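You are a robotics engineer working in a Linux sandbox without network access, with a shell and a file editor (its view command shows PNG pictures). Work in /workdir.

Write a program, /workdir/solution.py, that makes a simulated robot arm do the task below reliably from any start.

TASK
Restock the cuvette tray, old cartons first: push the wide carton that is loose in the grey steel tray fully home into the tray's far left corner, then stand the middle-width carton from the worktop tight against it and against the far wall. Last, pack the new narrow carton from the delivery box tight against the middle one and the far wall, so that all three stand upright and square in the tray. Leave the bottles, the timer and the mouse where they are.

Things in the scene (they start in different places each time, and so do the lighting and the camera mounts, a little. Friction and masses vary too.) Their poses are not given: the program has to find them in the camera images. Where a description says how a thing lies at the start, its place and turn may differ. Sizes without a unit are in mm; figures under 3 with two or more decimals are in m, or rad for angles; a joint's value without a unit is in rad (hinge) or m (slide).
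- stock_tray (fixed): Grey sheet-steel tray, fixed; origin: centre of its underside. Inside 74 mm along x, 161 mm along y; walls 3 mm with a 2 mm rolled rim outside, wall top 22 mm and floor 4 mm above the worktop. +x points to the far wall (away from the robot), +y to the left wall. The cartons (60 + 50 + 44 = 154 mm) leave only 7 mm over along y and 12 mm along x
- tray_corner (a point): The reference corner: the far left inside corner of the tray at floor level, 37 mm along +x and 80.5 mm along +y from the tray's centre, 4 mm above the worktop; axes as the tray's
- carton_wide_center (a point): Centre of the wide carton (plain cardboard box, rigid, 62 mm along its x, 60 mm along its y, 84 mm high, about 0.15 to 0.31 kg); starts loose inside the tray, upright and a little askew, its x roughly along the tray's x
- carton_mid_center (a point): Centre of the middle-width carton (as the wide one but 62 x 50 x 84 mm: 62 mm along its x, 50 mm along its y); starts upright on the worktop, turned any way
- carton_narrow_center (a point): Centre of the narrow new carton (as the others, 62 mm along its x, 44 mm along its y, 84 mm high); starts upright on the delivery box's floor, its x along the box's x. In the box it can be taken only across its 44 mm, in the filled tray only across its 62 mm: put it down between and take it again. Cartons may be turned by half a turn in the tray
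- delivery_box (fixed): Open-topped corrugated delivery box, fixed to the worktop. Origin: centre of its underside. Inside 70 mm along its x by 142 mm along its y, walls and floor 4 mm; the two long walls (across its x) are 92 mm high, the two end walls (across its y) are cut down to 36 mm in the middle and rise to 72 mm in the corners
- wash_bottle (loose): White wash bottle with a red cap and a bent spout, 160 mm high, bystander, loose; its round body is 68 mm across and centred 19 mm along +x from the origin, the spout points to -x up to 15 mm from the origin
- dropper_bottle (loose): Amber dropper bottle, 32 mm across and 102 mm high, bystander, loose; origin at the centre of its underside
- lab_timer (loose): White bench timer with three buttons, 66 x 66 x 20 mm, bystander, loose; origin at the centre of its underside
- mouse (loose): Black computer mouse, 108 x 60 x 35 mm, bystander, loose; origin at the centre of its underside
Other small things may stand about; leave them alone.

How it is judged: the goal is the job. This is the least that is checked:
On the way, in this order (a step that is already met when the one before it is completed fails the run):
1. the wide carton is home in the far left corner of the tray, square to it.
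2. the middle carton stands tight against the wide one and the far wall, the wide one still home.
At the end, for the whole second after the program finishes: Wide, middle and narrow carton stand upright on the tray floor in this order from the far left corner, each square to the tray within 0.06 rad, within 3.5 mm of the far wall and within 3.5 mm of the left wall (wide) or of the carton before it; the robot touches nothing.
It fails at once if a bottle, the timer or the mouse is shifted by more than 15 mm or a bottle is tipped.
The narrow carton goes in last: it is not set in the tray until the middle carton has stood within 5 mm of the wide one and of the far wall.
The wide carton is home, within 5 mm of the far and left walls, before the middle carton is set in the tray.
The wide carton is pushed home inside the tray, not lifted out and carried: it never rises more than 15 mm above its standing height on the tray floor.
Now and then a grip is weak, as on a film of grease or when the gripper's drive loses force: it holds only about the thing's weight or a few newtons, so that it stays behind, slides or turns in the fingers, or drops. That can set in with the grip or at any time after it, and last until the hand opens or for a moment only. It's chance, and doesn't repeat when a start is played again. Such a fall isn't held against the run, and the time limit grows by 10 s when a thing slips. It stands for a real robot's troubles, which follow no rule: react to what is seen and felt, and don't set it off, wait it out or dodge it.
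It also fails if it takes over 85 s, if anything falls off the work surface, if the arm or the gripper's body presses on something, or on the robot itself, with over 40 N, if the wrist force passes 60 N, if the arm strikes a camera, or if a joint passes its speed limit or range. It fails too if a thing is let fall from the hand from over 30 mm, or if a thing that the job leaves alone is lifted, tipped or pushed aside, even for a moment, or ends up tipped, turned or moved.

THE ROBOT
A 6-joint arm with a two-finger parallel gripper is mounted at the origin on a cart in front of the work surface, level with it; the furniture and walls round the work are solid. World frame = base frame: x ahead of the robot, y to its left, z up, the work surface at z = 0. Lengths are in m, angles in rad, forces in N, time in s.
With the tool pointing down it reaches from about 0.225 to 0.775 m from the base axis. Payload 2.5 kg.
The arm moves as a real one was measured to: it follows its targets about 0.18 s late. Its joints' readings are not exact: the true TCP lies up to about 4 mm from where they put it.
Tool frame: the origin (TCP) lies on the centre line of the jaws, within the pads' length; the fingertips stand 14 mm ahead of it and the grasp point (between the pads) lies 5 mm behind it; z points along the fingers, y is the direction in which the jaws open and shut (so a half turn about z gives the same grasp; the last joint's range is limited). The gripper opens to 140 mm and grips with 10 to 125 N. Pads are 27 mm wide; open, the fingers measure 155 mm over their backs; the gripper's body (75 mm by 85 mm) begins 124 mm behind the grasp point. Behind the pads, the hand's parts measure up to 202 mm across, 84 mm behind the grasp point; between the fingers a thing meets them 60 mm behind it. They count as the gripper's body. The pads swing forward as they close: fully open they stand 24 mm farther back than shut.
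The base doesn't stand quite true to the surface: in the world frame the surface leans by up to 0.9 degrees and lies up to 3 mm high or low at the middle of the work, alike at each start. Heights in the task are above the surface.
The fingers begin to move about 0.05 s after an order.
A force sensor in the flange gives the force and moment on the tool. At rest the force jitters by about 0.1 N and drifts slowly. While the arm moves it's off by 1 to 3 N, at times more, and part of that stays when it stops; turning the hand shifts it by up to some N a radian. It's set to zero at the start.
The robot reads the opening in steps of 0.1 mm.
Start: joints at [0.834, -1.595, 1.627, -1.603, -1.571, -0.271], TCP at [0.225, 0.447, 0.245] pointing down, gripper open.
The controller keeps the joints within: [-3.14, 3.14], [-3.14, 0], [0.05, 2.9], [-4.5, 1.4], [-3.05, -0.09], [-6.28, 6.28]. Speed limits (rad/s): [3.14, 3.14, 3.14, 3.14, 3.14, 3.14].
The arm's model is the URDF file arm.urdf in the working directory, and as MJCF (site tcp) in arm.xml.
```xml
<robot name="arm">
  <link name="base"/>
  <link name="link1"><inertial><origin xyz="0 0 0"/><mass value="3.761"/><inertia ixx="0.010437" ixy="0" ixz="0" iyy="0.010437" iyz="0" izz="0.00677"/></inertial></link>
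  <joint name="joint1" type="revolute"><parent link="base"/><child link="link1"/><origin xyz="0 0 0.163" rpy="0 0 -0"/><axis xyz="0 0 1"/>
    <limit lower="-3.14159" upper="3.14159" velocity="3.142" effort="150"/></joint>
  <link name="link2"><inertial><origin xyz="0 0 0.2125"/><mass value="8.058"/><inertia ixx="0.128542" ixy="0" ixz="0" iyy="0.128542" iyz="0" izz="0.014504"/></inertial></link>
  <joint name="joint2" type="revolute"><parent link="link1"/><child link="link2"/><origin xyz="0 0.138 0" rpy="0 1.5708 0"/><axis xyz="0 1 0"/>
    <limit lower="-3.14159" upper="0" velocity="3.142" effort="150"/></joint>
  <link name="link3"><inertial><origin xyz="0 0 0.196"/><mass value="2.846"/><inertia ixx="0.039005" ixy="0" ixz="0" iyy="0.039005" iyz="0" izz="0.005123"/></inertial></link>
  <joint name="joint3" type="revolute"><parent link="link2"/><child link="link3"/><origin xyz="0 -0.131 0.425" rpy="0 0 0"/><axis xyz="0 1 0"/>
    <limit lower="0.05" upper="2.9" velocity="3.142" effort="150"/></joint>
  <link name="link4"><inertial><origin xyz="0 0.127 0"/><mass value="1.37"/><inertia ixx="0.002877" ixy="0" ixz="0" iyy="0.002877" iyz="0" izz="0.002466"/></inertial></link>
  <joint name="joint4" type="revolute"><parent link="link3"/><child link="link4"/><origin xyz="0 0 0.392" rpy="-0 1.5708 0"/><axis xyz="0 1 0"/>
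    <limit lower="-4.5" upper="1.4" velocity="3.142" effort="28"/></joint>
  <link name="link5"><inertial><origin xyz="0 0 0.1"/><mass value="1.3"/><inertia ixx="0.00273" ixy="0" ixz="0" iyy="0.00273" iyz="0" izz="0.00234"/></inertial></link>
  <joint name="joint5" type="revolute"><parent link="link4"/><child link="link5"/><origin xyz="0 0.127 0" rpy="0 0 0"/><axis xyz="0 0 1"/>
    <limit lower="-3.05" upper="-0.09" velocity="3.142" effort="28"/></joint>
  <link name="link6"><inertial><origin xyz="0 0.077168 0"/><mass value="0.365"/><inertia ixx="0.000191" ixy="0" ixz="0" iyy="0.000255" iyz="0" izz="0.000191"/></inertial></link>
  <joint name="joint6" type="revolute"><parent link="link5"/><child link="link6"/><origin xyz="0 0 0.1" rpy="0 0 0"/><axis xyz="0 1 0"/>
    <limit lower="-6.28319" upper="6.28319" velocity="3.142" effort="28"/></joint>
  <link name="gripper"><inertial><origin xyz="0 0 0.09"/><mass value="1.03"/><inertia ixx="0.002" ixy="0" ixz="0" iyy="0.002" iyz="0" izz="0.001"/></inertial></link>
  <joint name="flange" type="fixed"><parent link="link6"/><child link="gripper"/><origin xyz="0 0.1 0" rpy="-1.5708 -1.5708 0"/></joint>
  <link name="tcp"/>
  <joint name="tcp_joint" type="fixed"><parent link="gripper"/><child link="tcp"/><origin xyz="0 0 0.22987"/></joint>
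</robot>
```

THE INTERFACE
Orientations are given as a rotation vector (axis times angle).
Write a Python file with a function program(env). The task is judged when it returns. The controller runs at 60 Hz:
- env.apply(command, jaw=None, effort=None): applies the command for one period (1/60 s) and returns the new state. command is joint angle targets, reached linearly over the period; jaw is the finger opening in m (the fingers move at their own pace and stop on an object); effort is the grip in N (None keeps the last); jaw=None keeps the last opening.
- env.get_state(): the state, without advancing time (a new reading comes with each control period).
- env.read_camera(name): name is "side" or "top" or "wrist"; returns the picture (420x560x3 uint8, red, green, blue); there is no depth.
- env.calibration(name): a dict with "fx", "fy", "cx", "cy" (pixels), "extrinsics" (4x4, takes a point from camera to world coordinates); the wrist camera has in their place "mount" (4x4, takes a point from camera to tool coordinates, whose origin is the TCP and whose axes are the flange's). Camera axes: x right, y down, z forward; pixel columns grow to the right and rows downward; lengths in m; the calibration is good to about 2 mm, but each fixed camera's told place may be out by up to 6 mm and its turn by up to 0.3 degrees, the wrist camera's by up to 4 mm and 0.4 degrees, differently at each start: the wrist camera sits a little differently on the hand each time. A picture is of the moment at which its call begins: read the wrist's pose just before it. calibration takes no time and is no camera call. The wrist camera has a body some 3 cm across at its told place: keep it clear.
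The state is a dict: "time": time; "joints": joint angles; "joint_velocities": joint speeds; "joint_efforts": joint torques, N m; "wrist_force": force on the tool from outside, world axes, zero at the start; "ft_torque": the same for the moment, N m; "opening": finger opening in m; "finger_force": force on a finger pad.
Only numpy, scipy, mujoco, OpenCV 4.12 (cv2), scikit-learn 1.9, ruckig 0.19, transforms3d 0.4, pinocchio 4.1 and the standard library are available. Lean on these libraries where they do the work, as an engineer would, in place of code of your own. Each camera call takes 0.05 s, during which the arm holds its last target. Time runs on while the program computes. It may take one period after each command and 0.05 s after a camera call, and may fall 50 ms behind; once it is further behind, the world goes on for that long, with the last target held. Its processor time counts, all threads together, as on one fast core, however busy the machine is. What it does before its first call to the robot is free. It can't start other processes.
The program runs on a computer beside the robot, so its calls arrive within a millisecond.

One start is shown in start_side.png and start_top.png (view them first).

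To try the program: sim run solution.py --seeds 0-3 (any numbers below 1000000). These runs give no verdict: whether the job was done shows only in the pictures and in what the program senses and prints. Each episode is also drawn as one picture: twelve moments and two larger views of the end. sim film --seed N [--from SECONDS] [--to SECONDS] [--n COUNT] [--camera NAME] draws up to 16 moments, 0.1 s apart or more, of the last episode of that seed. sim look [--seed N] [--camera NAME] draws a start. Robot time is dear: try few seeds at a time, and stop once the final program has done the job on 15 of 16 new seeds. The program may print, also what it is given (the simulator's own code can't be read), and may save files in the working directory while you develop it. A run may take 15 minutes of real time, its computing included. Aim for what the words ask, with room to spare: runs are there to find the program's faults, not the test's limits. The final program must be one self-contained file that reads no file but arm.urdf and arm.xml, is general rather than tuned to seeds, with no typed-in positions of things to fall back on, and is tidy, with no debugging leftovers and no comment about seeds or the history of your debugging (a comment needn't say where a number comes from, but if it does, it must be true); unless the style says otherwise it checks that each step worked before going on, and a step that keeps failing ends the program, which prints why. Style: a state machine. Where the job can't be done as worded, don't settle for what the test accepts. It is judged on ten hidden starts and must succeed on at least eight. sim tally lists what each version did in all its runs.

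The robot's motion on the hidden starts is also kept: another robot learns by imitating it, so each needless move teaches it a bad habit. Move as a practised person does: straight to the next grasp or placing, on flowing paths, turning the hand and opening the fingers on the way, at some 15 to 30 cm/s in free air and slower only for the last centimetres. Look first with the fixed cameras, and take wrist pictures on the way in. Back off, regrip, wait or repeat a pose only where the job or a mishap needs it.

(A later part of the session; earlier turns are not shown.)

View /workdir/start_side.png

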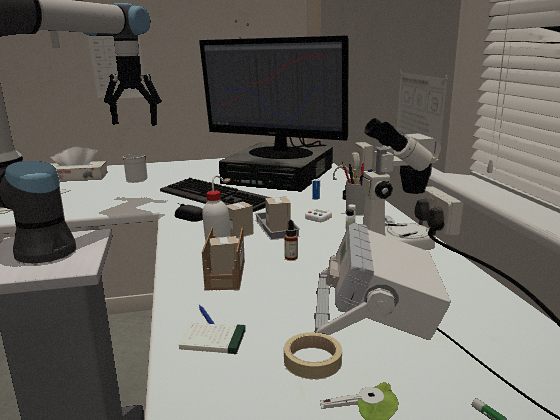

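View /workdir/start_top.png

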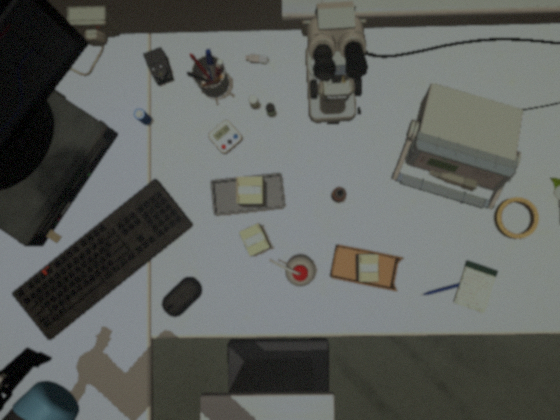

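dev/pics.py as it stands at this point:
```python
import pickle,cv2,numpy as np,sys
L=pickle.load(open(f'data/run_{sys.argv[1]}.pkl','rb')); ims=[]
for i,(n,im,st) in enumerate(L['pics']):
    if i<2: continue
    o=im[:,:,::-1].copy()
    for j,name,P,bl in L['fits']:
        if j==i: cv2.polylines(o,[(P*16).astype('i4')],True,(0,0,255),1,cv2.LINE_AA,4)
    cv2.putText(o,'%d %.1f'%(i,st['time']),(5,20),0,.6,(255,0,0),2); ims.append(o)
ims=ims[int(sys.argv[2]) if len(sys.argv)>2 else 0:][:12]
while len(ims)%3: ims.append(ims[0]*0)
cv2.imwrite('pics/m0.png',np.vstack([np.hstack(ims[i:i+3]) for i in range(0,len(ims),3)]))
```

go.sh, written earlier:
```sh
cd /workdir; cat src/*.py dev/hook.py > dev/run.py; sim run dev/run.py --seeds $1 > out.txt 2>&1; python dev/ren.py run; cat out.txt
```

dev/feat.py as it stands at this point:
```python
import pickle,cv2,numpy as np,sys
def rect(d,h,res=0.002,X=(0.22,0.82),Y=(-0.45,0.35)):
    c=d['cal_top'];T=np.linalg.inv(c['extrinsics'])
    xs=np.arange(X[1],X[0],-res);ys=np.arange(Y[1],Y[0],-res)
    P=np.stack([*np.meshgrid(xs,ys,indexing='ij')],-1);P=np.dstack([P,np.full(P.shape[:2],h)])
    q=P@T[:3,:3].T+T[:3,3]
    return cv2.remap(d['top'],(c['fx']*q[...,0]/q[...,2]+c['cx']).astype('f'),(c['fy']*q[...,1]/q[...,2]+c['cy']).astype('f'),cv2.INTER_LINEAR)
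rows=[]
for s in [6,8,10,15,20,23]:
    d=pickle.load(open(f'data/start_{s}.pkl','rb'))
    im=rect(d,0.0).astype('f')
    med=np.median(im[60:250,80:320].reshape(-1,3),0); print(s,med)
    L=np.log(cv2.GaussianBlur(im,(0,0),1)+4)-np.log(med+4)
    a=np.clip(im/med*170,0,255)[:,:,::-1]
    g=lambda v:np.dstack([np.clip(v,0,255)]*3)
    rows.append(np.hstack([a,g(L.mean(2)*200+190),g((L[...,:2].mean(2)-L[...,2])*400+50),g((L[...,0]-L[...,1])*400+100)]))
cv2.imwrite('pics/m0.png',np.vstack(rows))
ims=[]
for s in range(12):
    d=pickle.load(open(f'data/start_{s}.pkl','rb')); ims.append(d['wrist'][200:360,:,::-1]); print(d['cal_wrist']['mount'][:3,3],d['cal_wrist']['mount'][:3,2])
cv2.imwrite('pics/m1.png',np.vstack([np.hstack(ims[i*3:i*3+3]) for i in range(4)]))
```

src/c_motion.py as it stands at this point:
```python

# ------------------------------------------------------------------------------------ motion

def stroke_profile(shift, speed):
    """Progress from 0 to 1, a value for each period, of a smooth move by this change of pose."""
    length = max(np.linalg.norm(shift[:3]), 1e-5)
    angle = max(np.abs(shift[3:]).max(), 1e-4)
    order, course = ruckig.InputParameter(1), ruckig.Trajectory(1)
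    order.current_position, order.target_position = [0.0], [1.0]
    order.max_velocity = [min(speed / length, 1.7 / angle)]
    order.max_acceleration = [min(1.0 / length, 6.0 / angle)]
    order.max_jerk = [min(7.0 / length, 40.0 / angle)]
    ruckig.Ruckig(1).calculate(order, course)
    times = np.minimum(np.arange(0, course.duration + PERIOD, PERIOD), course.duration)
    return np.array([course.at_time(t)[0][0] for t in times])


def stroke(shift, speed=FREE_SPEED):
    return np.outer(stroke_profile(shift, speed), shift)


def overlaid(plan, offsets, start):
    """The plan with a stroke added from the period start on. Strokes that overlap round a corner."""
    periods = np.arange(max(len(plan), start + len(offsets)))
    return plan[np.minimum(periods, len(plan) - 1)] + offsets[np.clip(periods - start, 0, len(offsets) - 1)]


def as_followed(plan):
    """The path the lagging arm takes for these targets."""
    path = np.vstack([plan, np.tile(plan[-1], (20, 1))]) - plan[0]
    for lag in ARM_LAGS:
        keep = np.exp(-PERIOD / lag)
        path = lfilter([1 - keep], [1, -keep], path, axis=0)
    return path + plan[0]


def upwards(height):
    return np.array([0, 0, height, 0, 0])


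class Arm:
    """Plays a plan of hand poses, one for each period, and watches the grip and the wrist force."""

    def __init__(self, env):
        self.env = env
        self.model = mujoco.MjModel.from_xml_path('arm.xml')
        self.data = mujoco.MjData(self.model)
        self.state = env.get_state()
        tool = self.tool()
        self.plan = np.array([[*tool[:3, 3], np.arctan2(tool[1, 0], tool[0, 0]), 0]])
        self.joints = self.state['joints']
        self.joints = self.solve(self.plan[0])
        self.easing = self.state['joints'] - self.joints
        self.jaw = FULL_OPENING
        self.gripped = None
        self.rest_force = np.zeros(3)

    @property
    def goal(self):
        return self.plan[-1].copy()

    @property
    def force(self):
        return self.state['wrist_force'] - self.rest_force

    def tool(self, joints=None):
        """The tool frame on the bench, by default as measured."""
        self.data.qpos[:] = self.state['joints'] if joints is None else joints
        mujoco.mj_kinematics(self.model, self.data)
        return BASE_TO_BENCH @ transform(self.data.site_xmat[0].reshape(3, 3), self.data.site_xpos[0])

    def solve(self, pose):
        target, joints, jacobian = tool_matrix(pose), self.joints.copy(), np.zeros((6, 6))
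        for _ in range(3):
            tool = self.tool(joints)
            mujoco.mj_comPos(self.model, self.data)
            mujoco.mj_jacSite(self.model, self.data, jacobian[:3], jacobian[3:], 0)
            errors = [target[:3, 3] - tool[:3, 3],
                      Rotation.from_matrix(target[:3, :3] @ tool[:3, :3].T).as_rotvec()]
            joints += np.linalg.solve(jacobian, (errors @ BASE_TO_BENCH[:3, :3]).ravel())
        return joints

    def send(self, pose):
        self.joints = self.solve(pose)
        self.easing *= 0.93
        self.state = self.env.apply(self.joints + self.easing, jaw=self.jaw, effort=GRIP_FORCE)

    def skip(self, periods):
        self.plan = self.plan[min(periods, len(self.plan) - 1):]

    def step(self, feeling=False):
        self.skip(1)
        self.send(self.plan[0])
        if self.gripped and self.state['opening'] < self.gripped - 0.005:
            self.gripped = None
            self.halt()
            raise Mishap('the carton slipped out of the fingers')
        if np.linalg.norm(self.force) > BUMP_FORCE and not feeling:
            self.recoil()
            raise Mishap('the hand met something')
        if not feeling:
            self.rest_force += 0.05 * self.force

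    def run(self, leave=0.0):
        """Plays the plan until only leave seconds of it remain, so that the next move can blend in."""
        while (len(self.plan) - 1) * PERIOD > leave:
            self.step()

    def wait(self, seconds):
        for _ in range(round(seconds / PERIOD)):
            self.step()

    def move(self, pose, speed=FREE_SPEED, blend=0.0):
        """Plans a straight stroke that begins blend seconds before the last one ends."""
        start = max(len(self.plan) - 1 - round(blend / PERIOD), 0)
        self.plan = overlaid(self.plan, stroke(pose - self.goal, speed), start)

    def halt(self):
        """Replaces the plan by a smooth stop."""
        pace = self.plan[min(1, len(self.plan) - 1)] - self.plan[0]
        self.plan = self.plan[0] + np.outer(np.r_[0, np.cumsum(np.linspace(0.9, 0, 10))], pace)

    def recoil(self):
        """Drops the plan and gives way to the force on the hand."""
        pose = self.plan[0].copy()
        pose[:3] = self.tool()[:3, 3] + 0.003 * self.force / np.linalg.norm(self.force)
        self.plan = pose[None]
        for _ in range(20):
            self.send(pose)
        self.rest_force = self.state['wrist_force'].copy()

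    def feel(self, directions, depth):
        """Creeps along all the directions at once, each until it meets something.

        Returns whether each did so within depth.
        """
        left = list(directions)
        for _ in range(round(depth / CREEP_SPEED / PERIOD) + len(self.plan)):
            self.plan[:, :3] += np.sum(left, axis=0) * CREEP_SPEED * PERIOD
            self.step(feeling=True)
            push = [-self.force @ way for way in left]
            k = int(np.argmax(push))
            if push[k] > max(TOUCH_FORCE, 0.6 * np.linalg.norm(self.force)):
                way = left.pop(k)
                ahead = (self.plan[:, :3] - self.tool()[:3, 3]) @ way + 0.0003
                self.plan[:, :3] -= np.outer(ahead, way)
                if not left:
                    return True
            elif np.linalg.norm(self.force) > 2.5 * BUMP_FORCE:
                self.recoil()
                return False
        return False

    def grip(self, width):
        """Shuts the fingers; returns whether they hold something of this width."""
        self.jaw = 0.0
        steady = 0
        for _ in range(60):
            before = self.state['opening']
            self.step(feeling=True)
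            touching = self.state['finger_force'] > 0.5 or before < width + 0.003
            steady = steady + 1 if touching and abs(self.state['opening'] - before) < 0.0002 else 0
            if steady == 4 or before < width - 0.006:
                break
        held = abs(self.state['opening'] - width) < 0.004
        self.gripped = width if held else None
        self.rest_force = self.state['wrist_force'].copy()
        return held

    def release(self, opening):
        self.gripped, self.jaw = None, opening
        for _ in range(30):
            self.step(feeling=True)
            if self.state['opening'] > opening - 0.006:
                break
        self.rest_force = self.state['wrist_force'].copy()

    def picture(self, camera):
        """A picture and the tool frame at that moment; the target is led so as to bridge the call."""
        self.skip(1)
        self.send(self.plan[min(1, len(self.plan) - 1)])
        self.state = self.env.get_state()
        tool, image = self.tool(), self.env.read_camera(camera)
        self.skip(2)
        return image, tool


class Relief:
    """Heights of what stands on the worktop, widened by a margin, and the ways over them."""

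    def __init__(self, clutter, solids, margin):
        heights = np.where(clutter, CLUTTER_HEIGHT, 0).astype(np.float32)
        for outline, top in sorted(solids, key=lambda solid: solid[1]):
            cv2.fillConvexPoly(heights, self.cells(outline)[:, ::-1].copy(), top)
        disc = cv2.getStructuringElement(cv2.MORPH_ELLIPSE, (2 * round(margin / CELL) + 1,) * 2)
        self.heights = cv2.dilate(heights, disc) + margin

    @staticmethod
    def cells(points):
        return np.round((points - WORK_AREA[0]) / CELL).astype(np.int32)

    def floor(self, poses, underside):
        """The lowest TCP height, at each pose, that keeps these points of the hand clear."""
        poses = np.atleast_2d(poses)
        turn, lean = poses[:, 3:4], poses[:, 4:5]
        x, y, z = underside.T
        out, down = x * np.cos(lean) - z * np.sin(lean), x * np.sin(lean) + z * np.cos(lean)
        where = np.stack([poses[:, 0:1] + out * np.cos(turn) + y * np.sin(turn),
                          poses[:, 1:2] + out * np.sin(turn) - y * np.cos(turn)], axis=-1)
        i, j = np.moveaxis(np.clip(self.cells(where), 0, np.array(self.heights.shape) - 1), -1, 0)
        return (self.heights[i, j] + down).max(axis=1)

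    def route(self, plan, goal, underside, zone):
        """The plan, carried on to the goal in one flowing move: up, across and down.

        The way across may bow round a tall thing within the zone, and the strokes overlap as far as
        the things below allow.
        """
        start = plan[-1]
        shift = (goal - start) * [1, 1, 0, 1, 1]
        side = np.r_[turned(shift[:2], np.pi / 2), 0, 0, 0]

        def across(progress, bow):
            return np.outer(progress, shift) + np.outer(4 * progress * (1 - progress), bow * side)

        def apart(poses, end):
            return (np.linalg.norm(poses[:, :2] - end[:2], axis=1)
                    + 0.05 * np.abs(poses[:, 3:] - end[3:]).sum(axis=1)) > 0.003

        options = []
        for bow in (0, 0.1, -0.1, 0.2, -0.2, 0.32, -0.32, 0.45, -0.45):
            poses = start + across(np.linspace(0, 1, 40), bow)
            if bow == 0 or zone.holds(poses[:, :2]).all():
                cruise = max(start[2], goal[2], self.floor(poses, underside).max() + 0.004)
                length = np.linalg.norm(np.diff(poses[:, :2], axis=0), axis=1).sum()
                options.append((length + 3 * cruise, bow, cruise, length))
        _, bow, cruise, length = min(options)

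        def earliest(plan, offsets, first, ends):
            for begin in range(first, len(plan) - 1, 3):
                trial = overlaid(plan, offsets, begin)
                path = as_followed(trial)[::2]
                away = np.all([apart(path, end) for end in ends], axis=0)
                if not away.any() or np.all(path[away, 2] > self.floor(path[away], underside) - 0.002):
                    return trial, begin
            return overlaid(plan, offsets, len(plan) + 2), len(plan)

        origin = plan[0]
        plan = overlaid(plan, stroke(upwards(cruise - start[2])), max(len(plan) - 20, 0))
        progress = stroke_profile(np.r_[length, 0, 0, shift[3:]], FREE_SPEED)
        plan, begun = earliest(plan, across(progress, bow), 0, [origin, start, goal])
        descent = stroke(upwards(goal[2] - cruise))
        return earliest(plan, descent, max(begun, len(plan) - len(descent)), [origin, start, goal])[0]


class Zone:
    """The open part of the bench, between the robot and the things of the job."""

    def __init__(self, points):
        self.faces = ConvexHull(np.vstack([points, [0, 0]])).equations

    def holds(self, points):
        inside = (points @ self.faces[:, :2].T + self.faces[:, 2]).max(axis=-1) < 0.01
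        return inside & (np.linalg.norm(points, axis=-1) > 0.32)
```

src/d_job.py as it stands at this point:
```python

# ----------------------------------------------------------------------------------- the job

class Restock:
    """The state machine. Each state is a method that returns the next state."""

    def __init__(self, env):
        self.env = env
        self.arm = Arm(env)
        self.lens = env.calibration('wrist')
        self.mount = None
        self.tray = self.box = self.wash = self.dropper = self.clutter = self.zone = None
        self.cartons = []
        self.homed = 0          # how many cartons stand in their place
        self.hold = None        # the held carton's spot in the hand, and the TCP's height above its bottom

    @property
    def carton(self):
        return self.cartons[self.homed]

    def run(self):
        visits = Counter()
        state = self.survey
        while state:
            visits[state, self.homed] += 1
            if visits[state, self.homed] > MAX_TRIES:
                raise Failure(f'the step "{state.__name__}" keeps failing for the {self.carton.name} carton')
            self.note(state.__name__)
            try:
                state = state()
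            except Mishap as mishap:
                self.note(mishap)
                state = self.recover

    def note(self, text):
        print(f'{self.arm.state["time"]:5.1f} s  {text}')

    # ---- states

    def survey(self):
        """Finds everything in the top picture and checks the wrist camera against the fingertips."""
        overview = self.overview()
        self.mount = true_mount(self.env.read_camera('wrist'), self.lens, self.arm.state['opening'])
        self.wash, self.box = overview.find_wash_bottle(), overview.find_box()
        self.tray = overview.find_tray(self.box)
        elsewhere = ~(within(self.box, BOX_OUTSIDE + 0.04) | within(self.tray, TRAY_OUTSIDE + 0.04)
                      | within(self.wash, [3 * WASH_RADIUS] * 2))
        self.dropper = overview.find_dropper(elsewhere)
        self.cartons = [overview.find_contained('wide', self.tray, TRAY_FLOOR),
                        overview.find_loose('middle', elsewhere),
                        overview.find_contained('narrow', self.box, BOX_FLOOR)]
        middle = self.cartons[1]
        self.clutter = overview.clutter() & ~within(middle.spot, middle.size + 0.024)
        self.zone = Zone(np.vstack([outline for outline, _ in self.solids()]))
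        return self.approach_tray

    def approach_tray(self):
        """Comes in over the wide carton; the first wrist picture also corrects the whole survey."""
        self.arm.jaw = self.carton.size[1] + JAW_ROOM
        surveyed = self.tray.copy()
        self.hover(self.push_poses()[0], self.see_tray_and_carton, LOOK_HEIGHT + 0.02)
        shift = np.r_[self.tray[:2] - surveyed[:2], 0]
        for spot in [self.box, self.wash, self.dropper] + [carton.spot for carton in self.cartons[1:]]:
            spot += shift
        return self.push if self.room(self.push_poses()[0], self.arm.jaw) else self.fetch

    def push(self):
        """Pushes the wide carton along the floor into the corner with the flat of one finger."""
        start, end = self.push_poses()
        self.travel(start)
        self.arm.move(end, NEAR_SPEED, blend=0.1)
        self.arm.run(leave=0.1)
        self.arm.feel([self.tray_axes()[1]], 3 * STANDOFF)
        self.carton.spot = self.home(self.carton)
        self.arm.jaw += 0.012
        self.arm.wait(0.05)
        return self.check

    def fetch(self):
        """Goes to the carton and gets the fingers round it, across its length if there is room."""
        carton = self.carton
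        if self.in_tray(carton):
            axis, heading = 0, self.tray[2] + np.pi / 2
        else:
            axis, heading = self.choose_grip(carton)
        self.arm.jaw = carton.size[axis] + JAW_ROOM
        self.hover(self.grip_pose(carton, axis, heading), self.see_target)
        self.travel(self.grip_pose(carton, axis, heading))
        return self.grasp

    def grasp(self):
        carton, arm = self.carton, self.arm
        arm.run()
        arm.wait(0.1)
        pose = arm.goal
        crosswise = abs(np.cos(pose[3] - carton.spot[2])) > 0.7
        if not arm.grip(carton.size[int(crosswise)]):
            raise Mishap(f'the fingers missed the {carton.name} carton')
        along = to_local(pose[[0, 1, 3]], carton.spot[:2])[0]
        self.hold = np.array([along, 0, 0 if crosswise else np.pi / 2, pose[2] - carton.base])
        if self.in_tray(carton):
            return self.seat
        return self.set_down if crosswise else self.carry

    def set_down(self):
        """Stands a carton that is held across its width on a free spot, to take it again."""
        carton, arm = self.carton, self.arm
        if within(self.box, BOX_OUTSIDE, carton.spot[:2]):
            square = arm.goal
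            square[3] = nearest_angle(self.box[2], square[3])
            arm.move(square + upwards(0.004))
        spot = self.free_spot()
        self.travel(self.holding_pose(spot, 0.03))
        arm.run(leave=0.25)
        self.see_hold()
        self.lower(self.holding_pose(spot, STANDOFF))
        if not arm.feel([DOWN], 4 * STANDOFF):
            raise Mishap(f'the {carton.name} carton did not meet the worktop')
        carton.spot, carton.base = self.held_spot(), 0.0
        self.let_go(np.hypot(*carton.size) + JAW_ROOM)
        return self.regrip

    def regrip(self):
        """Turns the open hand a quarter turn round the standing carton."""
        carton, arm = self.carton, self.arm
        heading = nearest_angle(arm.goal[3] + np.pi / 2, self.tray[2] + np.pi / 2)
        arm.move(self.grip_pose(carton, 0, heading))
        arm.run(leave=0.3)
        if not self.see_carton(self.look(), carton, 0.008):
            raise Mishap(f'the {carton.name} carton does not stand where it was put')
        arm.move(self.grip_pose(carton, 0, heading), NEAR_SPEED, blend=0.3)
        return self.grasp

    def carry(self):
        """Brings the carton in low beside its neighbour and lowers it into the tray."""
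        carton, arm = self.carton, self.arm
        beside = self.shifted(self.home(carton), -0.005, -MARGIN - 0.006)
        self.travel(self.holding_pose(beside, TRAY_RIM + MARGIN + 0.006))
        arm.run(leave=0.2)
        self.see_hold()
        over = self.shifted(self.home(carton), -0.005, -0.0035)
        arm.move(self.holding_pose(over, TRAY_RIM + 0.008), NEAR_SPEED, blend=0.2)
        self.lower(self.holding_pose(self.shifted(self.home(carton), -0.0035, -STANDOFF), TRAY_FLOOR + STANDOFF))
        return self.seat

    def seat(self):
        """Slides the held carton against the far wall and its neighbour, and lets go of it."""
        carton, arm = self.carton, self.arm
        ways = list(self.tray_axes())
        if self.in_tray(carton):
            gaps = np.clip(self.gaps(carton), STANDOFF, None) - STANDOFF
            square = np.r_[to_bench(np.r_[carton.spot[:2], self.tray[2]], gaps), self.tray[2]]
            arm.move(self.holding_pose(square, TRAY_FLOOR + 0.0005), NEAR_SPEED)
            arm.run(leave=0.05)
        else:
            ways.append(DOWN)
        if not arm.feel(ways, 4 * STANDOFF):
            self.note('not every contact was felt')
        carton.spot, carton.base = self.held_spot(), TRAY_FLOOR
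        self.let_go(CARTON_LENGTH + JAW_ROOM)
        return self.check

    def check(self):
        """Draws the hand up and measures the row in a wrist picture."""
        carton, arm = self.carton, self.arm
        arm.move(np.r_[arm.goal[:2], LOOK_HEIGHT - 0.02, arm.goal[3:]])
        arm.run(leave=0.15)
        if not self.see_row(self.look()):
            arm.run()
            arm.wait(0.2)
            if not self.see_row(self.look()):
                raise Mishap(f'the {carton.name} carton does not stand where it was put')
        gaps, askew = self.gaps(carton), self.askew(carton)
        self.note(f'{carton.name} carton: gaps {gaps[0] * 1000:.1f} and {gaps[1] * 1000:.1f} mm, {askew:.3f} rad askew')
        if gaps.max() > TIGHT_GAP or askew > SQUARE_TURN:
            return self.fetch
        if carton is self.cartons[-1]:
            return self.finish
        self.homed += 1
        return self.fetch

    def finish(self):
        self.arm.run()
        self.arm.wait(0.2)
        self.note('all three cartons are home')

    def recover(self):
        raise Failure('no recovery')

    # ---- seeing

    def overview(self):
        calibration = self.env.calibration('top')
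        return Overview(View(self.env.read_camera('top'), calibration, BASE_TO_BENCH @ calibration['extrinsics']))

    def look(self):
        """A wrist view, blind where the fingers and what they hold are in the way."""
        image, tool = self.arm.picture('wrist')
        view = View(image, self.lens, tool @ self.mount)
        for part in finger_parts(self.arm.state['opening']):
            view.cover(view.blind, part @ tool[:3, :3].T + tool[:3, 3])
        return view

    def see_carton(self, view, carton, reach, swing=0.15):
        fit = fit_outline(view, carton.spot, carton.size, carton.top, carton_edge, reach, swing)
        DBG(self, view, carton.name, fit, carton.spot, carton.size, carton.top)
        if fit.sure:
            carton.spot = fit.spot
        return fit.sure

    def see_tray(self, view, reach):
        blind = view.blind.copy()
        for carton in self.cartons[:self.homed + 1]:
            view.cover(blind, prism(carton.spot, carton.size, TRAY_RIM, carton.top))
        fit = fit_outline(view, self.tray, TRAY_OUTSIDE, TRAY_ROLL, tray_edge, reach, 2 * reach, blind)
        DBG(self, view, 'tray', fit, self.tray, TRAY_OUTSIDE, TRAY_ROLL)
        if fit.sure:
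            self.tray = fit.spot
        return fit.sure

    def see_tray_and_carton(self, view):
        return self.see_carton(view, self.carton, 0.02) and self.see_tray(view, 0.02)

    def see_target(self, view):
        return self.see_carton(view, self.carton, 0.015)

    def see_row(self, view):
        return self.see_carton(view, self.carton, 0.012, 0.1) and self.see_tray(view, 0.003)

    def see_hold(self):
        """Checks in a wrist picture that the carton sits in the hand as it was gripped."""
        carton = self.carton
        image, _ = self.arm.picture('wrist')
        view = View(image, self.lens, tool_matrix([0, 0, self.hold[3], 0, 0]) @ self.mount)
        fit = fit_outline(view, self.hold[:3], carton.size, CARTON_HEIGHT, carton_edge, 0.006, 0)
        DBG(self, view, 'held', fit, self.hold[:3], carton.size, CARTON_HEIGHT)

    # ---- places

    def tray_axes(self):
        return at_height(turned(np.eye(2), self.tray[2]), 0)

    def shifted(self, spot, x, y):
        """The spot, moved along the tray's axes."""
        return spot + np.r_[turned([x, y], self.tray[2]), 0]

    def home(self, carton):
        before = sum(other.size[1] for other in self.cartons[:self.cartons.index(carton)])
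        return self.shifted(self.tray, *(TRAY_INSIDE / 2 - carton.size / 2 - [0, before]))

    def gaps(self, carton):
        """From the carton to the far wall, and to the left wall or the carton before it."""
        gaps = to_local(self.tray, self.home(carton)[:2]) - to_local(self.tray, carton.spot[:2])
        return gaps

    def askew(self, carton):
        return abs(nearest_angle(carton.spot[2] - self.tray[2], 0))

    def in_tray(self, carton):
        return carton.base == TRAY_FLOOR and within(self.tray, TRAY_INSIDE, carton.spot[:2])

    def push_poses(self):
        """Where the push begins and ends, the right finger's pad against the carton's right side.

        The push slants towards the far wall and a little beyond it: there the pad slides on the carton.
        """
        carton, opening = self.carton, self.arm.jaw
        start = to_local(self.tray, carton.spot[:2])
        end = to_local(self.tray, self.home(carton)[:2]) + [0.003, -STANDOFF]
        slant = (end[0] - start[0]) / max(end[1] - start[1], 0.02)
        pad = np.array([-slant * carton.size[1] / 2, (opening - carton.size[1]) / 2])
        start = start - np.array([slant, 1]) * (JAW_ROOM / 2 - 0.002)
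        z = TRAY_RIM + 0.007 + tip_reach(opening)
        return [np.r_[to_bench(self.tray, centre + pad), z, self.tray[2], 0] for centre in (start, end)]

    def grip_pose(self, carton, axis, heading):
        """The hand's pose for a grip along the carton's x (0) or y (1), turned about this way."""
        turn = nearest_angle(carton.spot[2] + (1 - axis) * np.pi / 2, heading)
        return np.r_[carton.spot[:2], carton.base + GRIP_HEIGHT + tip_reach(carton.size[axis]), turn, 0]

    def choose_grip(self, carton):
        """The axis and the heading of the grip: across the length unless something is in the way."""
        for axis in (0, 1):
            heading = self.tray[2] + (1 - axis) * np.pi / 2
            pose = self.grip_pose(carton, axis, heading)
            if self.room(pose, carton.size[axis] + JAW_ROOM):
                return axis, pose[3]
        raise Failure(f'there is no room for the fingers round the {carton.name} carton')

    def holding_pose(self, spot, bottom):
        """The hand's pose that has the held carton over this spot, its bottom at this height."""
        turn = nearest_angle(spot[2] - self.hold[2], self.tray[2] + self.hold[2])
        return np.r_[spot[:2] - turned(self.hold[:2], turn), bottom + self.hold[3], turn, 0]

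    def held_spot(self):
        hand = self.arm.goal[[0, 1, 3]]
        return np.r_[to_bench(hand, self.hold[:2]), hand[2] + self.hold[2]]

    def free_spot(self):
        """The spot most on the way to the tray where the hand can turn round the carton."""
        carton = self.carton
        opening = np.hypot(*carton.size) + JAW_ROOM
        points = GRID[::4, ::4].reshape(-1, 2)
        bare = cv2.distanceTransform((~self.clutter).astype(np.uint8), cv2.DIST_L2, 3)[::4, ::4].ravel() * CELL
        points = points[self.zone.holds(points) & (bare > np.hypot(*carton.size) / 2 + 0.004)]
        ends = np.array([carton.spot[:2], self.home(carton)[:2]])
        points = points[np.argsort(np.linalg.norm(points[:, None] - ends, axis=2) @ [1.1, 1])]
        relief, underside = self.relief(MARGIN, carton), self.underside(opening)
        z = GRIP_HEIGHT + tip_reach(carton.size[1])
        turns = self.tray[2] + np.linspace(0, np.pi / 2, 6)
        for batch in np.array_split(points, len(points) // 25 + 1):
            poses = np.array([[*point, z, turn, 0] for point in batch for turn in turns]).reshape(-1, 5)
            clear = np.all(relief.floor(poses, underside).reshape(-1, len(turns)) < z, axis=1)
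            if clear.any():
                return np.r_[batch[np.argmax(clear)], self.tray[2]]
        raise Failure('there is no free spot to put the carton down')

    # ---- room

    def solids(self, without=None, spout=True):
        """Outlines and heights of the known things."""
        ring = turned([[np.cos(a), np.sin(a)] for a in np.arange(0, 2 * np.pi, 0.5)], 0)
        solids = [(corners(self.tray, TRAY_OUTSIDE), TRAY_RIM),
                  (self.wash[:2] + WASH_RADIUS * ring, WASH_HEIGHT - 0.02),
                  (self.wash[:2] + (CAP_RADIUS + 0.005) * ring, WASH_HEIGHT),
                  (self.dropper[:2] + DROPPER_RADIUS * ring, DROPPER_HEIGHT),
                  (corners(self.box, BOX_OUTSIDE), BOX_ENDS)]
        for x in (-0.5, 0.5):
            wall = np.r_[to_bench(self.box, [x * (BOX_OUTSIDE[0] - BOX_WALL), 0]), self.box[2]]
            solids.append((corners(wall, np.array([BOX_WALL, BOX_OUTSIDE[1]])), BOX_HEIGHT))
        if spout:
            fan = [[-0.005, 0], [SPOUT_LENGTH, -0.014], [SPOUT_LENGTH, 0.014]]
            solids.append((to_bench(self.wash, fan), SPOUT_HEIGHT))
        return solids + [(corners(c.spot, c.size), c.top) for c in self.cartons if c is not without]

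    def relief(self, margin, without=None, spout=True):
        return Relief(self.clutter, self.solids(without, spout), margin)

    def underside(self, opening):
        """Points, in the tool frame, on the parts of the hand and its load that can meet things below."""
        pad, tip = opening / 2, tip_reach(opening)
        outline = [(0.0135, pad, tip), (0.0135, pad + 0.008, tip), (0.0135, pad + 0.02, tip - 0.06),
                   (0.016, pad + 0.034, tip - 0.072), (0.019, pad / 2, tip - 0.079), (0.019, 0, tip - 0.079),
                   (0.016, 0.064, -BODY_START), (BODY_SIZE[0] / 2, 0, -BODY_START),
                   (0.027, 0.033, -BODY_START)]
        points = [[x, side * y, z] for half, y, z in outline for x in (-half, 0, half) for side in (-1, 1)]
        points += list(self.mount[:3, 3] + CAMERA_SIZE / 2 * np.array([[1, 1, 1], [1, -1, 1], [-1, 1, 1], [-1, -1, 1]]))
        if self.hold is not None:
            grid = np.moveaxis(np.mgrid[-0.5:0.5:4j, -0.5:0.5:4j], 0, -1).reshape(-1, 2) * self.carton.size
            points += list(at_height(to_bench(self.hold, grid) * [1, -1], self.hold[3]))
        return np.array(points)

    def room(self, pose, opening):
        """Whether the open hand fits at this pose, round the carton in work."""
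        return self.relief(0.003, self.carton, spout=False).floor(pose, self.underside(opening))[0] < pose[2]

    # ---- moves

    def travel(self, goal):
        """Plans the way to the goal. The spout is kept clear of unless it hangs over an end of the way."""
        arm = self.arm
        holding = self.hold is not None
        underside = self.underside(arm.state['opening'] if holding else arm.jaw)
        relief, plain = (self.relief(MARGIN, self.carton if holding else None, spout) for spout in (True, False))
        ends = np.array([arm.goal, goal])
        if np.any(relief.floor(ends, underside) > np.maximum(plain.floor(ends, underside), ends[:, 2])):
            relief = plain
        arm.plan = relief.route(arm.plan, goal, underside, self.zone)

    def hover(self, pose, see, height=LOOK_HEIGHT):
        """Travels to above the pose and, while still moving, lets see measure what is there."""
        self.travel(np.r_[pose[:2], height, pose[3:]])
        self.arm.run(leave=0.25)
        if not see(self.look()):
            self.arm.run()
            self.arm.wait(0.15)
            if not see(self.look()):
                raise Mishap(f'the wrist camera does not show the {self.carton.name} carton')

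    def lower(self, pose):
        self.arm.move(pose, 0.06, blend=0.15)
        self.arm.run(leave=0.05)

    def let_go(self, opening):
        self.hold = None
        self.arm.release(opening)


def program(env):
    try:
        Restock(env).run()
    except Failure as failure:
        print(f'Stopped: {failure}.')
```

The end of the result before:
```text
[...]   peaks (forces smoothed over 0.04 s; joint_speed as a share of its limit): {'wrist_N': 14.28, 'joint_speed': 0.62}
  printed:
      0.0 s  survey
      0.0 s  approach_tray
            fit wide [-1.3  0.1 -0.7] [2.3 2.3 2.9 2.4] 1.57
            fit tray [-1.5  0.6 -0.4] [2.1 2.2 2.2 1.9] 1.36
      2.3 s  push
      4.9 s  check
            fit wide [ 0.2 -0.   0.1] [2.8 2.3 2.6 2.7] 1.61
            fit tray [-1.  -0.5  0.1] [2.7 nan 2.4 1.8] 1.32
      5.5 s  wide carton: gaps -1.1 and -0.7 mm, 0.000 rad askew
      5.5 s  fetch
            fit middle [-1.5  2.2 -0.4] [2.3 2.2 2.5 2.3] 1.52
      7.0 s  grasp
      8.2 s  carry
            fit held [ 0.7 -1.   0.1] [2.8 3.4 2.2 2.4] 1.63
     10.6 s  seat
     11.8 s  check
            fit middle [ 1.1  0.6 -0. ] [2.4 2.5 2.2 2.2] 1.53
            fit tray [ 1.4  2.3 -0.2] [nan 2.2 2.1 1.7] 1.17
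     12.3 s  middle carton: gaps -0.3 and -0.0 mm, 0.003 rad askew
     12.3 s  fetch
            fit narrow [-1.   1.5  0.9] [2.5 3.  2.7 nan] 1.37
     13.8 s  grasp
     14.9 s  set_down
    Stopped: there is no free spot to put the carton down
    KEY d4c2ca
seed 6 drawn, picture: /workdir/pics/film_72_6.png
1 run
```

```bash
cd /workdir; python dev/pics.py 6; cat > dev/trace.py <<'E'
import pickle,numpy as np,sys,cv2
W=1800;ims=[]
for s in sys.argv[1:]:
    L=pickle.load(open(f'data/run_{s}.pkl','rb'));T=L['ticks']
    t=np.array([k[0]['time'] for k in T]);P=np.array([k[2][:3,3] for k in T]);F=np.array([k[0]['wrist_force']-k[3] for k in T])
    v=np.linalg.norm(np.gradient(P,t,axis=0),axis=1); yaw=np.unwrap([np.arctan2(k[2][1,0],k[2][0,0]) for k in T])
    H=600 if len(sys.argv)==2 else 400
    im=np.full((H,W,3),255,'u1');X=t/t[-1]*(W-10)
    def pl(y,y0,sc,c): cv2.polylines(im,[np.c_[X,(y0-y*sc)*H/600].astype('i4')],False,c,1,cv2.LINE_AA)
    for g in (0,.1,.2,.3): pl(0*t+g,300,800,(220,220,220))
    for g in (-10,0,10): pl(0*t+g,470,6,(220,220,220))
    pl(v,300,800,(0,0,0));pl(P[:,2],300,800,(255,0,0));pl(np.array([k[0]['opening'] for k in T]),300,800,(0,160,0));pl(np.abs(np.gradient(yaw,t)),300,80,(200,0,200))
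    for i,c in enumerate([(0,0,255),(0,160,0),(255,0,0)]): pl(F[:,i],470,6,c)
    pl(np.array([k[0]['finger_force'] for k in T]),595,1.5,(0,140,255))
    for i,(tt,n) in enumerate(L['notes']):
        x=int(tt/t[-1]*(W-10));cv2.line(im,(x,0),(x,H),(180,180,180));cv2.putText(im,'%.1f '%tt+n[:12],(x+2,12+14*(i%3)),0,.4,(0,0,0))
    ims.append(im)
cv2.imwrite('pics/m1.png',np.vstack(ims))
E
python dev/trace.py 6
```

View /workdir/pics/m0.png

View /workdir/pics/m1.png

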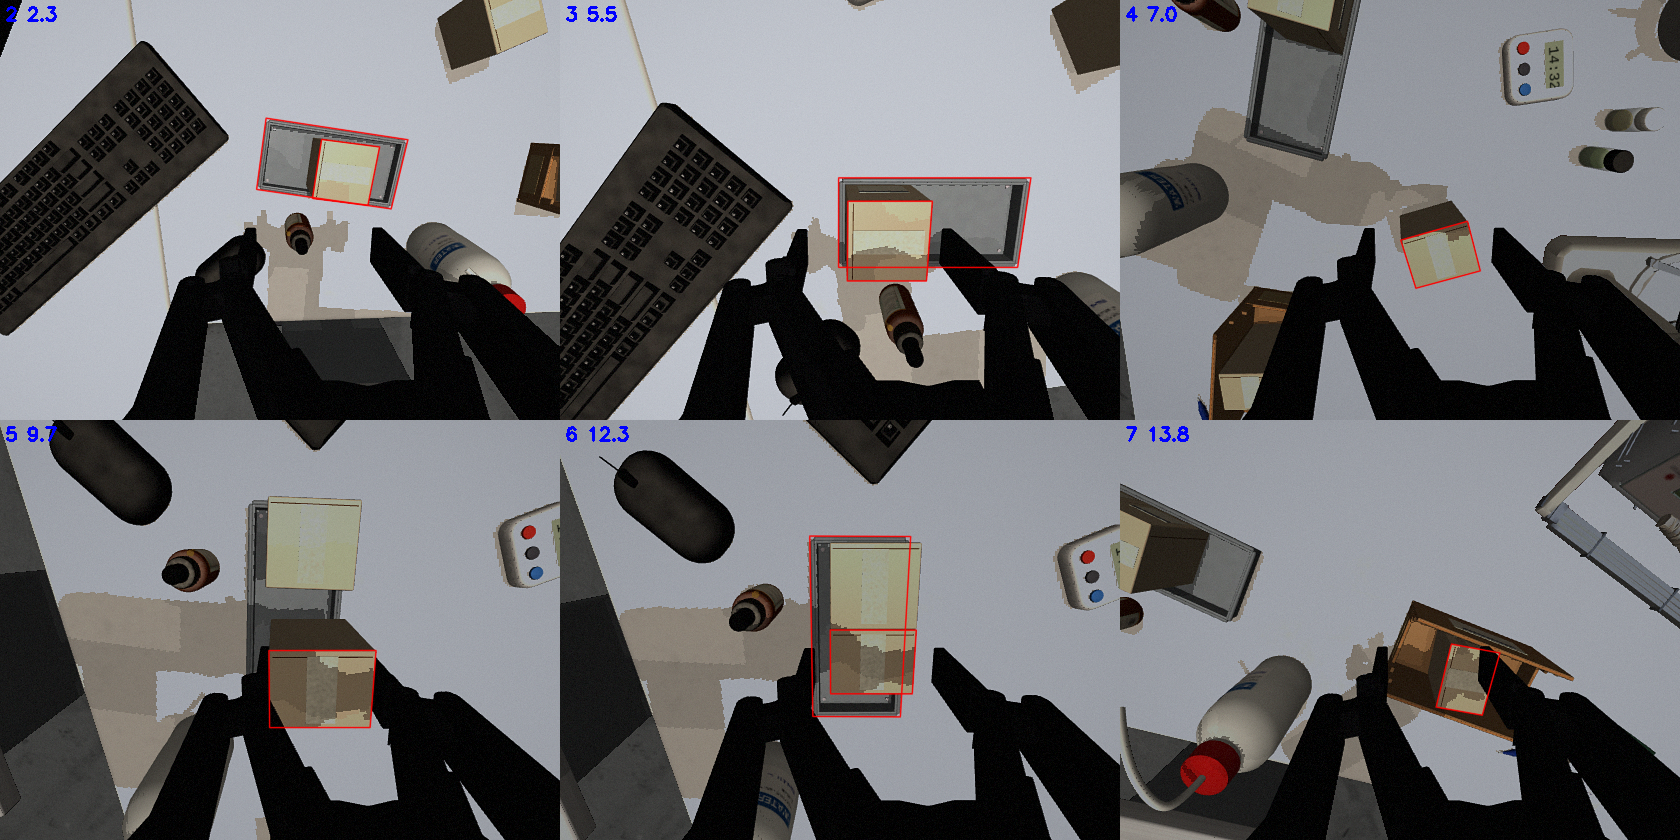

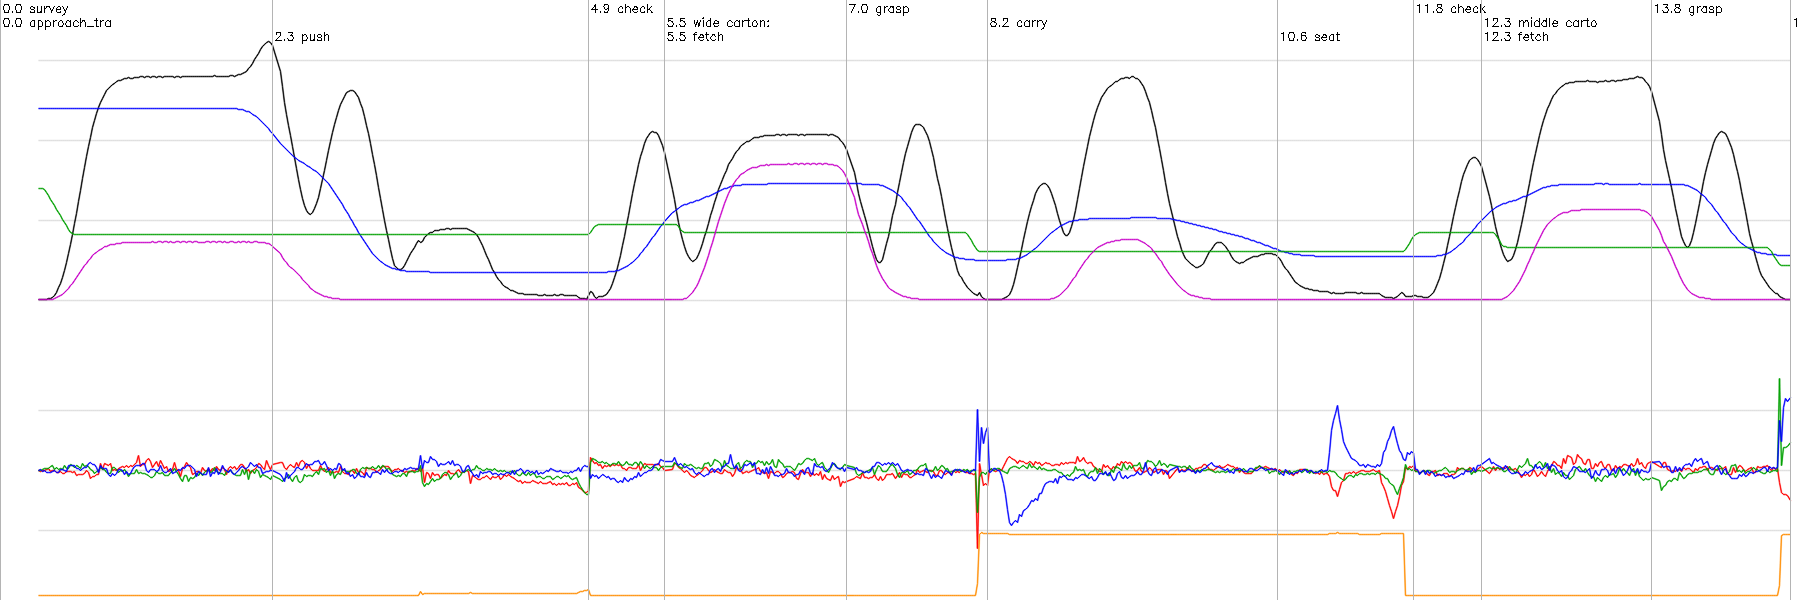

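```bash
cd /workdir; cat > dev/ed.py <<'E'
def rep(f,*pairs):
    s=open(f).read()
    for a,b in zip(pairs[::2],pairs[1::2]):
        assert s.count(a)==1,(s.count(a),a)
        s=s.replace(a,b)
    open(f,'w').write(s)
E
python - <<'E'
import sys; sys.path.insert(0,'dev'); from ed import rep
rep('src/c_motion.py',
'''        self.rest_force = np.zeros(3)
''','''        self.rest_force = np.zeros(3)
        self.touched = -np.inf      # when the hand last touched something on purpose
''',
'''        if np.linalg.norm(self.force) > BUMP_FORCE and not feeling:
            self.recoil()
            raise Mishap('the hand met something')
        if not feeling:
            self.rest_force += 0.05 * self.force
''','''        if feeling:
            self.touched = self.state['time']
        settled = self.state['time'] > self.touched + 0.4
        if np.linalg.norm(self.force) > (BUMP_FORCE if settled else 2.5 * BUMP_FORCE):
            self.recoil()
            raise Mishap('the hand met something')
        if settled:
            self.rest_force += 0.05 * self.force
''',
'''            elif np.linalg.norm(self.force) > 2.5 * BUMP_FORCE:
                self.recoil()
                return False
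''','',
'''        self.gripped = width if held else None
        self.rest_force = self.state['wrist_force'].copy()
''','''        self.gripped = width if held else None
''',
'''                break
        self.rest_force = self.state['wrist_force'].copy()
''','''                break
''',
"axis=1)) > 0.003","axis=1)) > 0.004")
rep('src/d_job.py',
"self.relief(MARGIN, carton), self.underside(opening)","self.relief(MARGIN, carton), self.underside(opening)",
"    def underside(self, opening):","    def underside(self, opening, loaded=False):",
"        if self.hold is not None:\n            grid","        if loaded:\n            grid",
"self.underside(arm.state['opening'] if holding else arm.jaw)","self.underside(arm.state['opening'] if holding else arm.jaw, holding)",
'''        arm.move(np.r_[arm.goal[:2], LOOK_HEIGHT - 0.02, arm.goal[3:]])
        arm.run(leave=0.15)
''','''        arm.move(np.r_[arm.goal[:2], LOOK_HEIGHT, arm.goal[3:]])
        arm.run(leave=0.4)
''',
'''        self.arm.jaw = carton.size[axis] + JAW_ROOM
        self.hover(self.grip_pose(carton, axis, heading), self.see_target)
''','''        self.hover(self.grip_pose(carton, axis, heading), carton.size[axis] + JAW_ROOM, self.see_target)
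''',
'''        self.arm.jaw = self.carton.size[1] + JAW_ROOM
        surveyed = self.tray.copy()
        self.hover(self.push_poses()[0], self.see_tray_and_carton, LOOK_HEIGHT + 0.02)
''','''        surveyed = self.tray.copy()
        self.hover(self.push_poses()[0], self.carton.size[1] + JAW_ROOM, self.see_tray_and_carton)
''',
"        carton, opening = self.carton, self.arm.jaw\n","        carton, opening = self.carton, self.carton.size[1] + JAW_ROOM\n",
'''    def hover(self, pose, see, height=LOOK_HEIGHT):
        """Travels to above the pose and, while still moving, lets see measure what is there."""
        self.travel(np.r_[pose[:2], height, pose[3:]])
        self.arm.run(leave=0.25)
''','''    def hover(self, pose, opening, see):
        """Travels to above the pose, setting the fingers on the way, and lets see measure what is there."""
        self.travel(np.r_[pose[:2], LOOK_HEIGHT, pose[3:]])
        while self.arm.tool()[2, 3] < LOOK_HEIGHT - 0.03:
            self.arm.step()
        self.arm.jaw = opening
        self.arm.run(leave=0.3)
''',
'''        fit = fit_outline(view, self.hold[:3], carton.size, CARTON_HEIGHT, carton_edge, 0.006, 0)
        DBG(self, view, 'held', fit, self.hold[:3], carton.size, CARTON_HEIGHT)
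''','''        sags = np.arange(-0.004, 0.04, 0.002)
        fits = [match_outline(view, self.hold[:3], carton.size, CARTON_HEIGHT - sag, carton_edge, 0.008, view.blind)
                for sag in sags]
        k = int(np.argmax([fit.score for fit in fits]))
        sag = sags[0] + 0.002 * summit([fit.score for fit in fits], k)
        DBG(self, view, 'held %.1f' % (sag * 1e3), fits[k], self.hold[:3], carton.size, CARTON_HEIGHT - sag)
        self.hold[0] = fits[k].spot[0]
''')
E
bash dev/go.sh 0-3
```

```text
seed 0: ran (15.61 s, 0.28 s of it while the program computed)
  peaks (forces smoothed over 0.04 s; joint_speed as a share of its limit): {'wrist_N': 13.54, 'joint_speed': 0.44}
  printed:
      0.0 s  survey
      0.0 s  approach_tray
            fit wide [-4.7 -1.5  0.1] [2.8 2.5 2.3 2.6] 1.6
            fit tray [-5.8 -0.1  0.4] [2.3 1.8 2.1 2.1] 1.39
      2.9 s  push
      5.2 s  check
            fit wide [ 0.3 -0.2 -0. ] [1.8 2.  1.6 2.2] 1.26
            fit tray [-0.7 -0.4 -0.1] [1.7 nan 2.3 2.3] 1.26
      5.6 s  wide carton: gaps -0.9 and -0.4 mm, 0.001 rad askew
      5.6 s  fetch
            fit middle [-0.4 -1.3  0. ] [nan 2.1 1.9 2.4] 1.11
      6.7 s  grasp
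      7.8 s  carry
            fit held 1.6 [-0.5 -1.4  0. ] [2.7 3.2 1.8 2.1] 1.56
     10.4 s  seat
     11.6 s  check
            fit middle [ 1.3 -0.1  0.2] [2.6 1.6 2.1 1.8] 1.42
            fit tray [ 1.7  1.6 -0.1] [nan 2.6 2.4 2. ] 1.19
     11.9 s  middle carton: gaps 0.2 and 0.0 mm, 0.004 rad askew
     11.9 s  fetch
            fit narrow [ 9.5 -6.6 -8.3] [2.7 nan 0.5 3. ] 1.11
     13.3 s  grasp
     14.3 s  the hand met something
     14.3 s  recover
    Stopped: no recovery
    KEY 75e4c4
seed 1: ran (25.95 s, 0.32 s of it while the program computed)
  peaks (forces smoothed over 0.04 s; joint_speed as a share of its limit): {'wrist_N': 12.9, 'joint_speed': 0.56}
  printed:
      0.0 s  survey
      0.0 s  approach_tray
            fit wide [ 2.5 -8.4  0.2] [2.4 2.  2.5 2.7] 1.55
            fit tray [ 1.8 -8.1 -1.4] [2.1 1.7 1.9 1.5] 1.27
      3.0 s  push
      5.3 s  check
            fit wide [ 1.3 -1.   0.1] [2.2 1.9 2.4 2. ] 1.35
            fit tray [ 0.7 -1.8  0.6] [2.3 nan 2.  1.8] 1.24
      5.8 s  wide carton: gaps -1.3 and -0.6 mm, 0.008 rad askew
      5.8 s  fetch
            fit middle [-0.6  1.4 -0.7] [1.8 2.1 1.5 2. ] 1.29
      7.3 s  grasp
      8.4 s  carry
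            fit held 4.2 [-1.4 -0.4  0. ] [2.7 2.6 2.3 1.5] 1.5
     10.8 s  seat
     11.9 s  check
            fit middle [-0.2  1.4  0.3] [2.2 1.8 2.5 0.9] 1.35
            fit tray [2.  0.9 0.2] [nan 2.4 1.7 1.9] 1.1
     12.3 s  middle carton: gaps 1.2 and -0.5 mm, 0.002 rad askew
     12.3 s  fetch
            fit narrow [-0.3  1.1  1.2] [2.4 2.7 2.6 2.7] 1.4
     13.7 s  grasp
     14.8 s  set_down
            fit held 3.2 [-0.9 -0.4  0. ] [2.3 1.8 2.6 2.5] 1.51
     19.0 s  regrip
            fit narrow [1.2 0.9 0.2] [1.8 2.  1.4 2. ] 1.34
     20.1 s  grasp
     20.7 s  carry
            fit held 3.6 [-1.8 -0.5  0. ] [2.7 2.8 2.6 1.6] 1.55
     22.8 s  seat
     23.6 s  check
            fit narrow [-0.3  1.6 -0.2] [2.1 1.8 1.8 1. ] 1.28
            fit tray [-0.   0.4 -0.2] [nan 2.3 nan nan] 0.92
            fit narrow [-0.   0.  -0.3] [2.5 1.9 2.1 0.9] 1.34
            fit tray [-0.4  0.8 -0.5] [nan 2.3 nan nan] 0.95
     24.6 s  the narrow carton does not stand where it was put
     24.6 s  recover
    Stopped: no recovery
    KEY 471e0f
seed 2: ran (24.96 s, 0.36 s of it while the program computed)
  peaks (forces smoothed over 0.04 s; joint_speed as a share of its limit): {'wrist_N': 14.0, 'joint_speed': 0.61}
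  printed:
      0.0 s  survey
      0.0 s  approach_tray
            fit wide [-6.6 -3.6 -0.3] [2.9 2.5 2.1 3. ] 1.61
            fit tray [-6.8  2.2 -0.7] [2.1 1.3 1.7 1.9] 1.29
      2.4 s  push
      5.0 s  check
            fit wide [0.  3.1 0.1] [2.6 2.1 2.  2.4] 1.39
            fit tray [-1.   1.9 -0. ] [2.  nan 2.2 2. ] 1.24
      5.5 s  wide carton: gaps -0.8 and -1.4 mm, 0.001 rad askew
      5.5 s  fetch
            fit middle [ 0.  -3.6 -0.5] [2.  2.3 2.1 2. ] 1.44
      6.9 s  grasp
      8.1 s  carry
            fit held 4.8 [-1.2 -0.2  0. ] [2.8 3.4 2.2 2.1] 1.62
     10.3 s  seat
     11.4 s  check
            fit middle [0.1 1.1 0.3] [2.4 2.  1.5 2.2] 1.42
            fit tray [ 1.9 -0.   0.3] [nan 2.5 1.9 1.1] 1.06
     11.8 s  middle carton: gaps 0.9 and -0.5 mm, 0.001 rad askew
     11.8 s  fetch
            fit narrow [-0.9 -2.3 -0.3] [2.2 2.8 2.1 2.5] 1.46
     13.1 s  grasp
     14.2 s  set_down
            fit held 4.2 [ 0.1 -0.1  0. ] [2.7 2.1 2.4 3.3] 1.61
     18.1 s  regrip
            fit narrow [1.2 0.6 0.8] [1.6 2.  1.7 1.6] 1.31
     19.2 s  grasp
     19.9 s  carry
            fit held 5.1 [-2.6 -0.7  0. ] [2.8 3.3 2.  2.3] 1.6
     21.7 s  seat
     22.6 s  check
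            fit narrow [0.2 2.2 0.4] [2.1 2.  1.4 1.9] 1.36
            fit tray [0.4 0.3 0. ] [nan 2.5 nan nan] 0.94
            fit narrow [ 0.1  0.1 -0.4] [2.4 1.9 1.8 2. ] 1.42
            fit tray [-0.1 -2.2  0.2] [nan 2.4 nan nan] 0.95
     23.6 s  the narrow carton does not stand where it was put
     23.6 s  recover
    Stopped: no recovery
    KEY 60dc75
seed 3: ran (27.81 s, 0.19 s of it while the program computed)
  peaks (forces smoothed over 0.04 s; joint_speed as a share of its limit): {'wrist_N': 20.88, 'joint_speed': 0.71}
  printed:
      0.0 s  survey
      0.0 s  approach_tray
            fit wide [-2.1  4.1 -0.1] [2.7 1.9 1.5 2.6] 1.46
            fit tray [-2.6  4.2 -0.4] [2.6 2.3 2.3 2.1] 1.43
      2.7 s  push
      5.4 s  check
            fit wide [-0.  -4.6  0. ] [1.2 1.9 2.2 0.5] 1.16
            fit tray [-0.8 -0.8  0.2] [1.7 nan 2.4 2.3] 1.26
      5.8 s  wide carton: gaps -0.9 and 3.8 mm, 0.002 rad askew
      5.8 s  fetch
            fit wide [ 0.2  5.5 -0. ] [1.8 2.6 1.1 2.1] 1.36
      6.9 s  grasp
      8.1 s  seat
      8.6 s  check
            fit wide [0.8 0.3 0.2] [2.2 1.8 2.  1.1] 1.3
            fit tray [ 0.7  1.3 -0.6] [2.3 nan 2.2 nan] 1.07
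      9.0 s  wide carton: gaps -0.0 and -0.8 mm, 0.014 rad askew
      9.0 s  fetch
            fit middle [-0.4  1.8 -0.3] [1.2 2.  2.6 2. ] 1.29
      9.9 s  grasp
     11.1 s  carry
            fit held 0.9 [ 0.1 -0.8  0. ] [2.4 3.1 1.7 1.1] 1.41
     13.0 s  seat
     14.0 s  check
            fit middle [ 1.1 -0.3  0.4] [2.3 1.8 2.1 1. ] 1.3
            fit tray [0.8 0.8 0.2] [nan 2.4 2.6 2.2] 1.21
     14.4 s  middle carton: gaps 0.1 and 0.1 mm, 0.003 rad askew
     14.4 s  fetch
            fit narrow [0.1 1.3 0.4] [1.  3.2 2.  2.6] 1.32
     15.3 s  grasp
     16.4 s  set_down
            fit held 0.3 [ 0.7 -0.8  0. ] [1.1 1.6 2.  2.9] 1.37
     20.5 s  regrip
            fit narrow [0.5 0.2 0. ] [2.  2.2 1.  2.1] 1.33
     21.6 s  grasp
     22.3 s  carry
            fit held 0.4 [ 0.7 -0.9  0. ] [2.6 3.2 1.6 1.1] 1.43
     24.5 s  seat
     25.5 s  check
            fit narrow [ 0.9 -0.3  0.5] [2.2 1.8 1.8 0.9] 1.26
            fit tray [0.5 0.7 0.2] [nan 2.4 nan nan] 0.95
            fit narrow [-0.4  3.4 -0.1] [2.3 1.8 0.9 1.8] 1.29
            fit tray [0.1 0.7 0.3] [nan 2.4 nan nan] 0.97
     26.5 s  the narrow carton does not stand where it was put
     26.5 s  recover
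    Stopped: no recovery
    KEY 68f5b4
seed 0 drawn, picture: /workdir/pics/film_76_0.png
seed 1 drawn, picture: /workdir/pics/film_76_1.png
seed 2 drawn, picture: /workdir/pics/film_76_2.png
seed 3 drawn, picture: /workdir/pics/film_76_3.png
4 run
```

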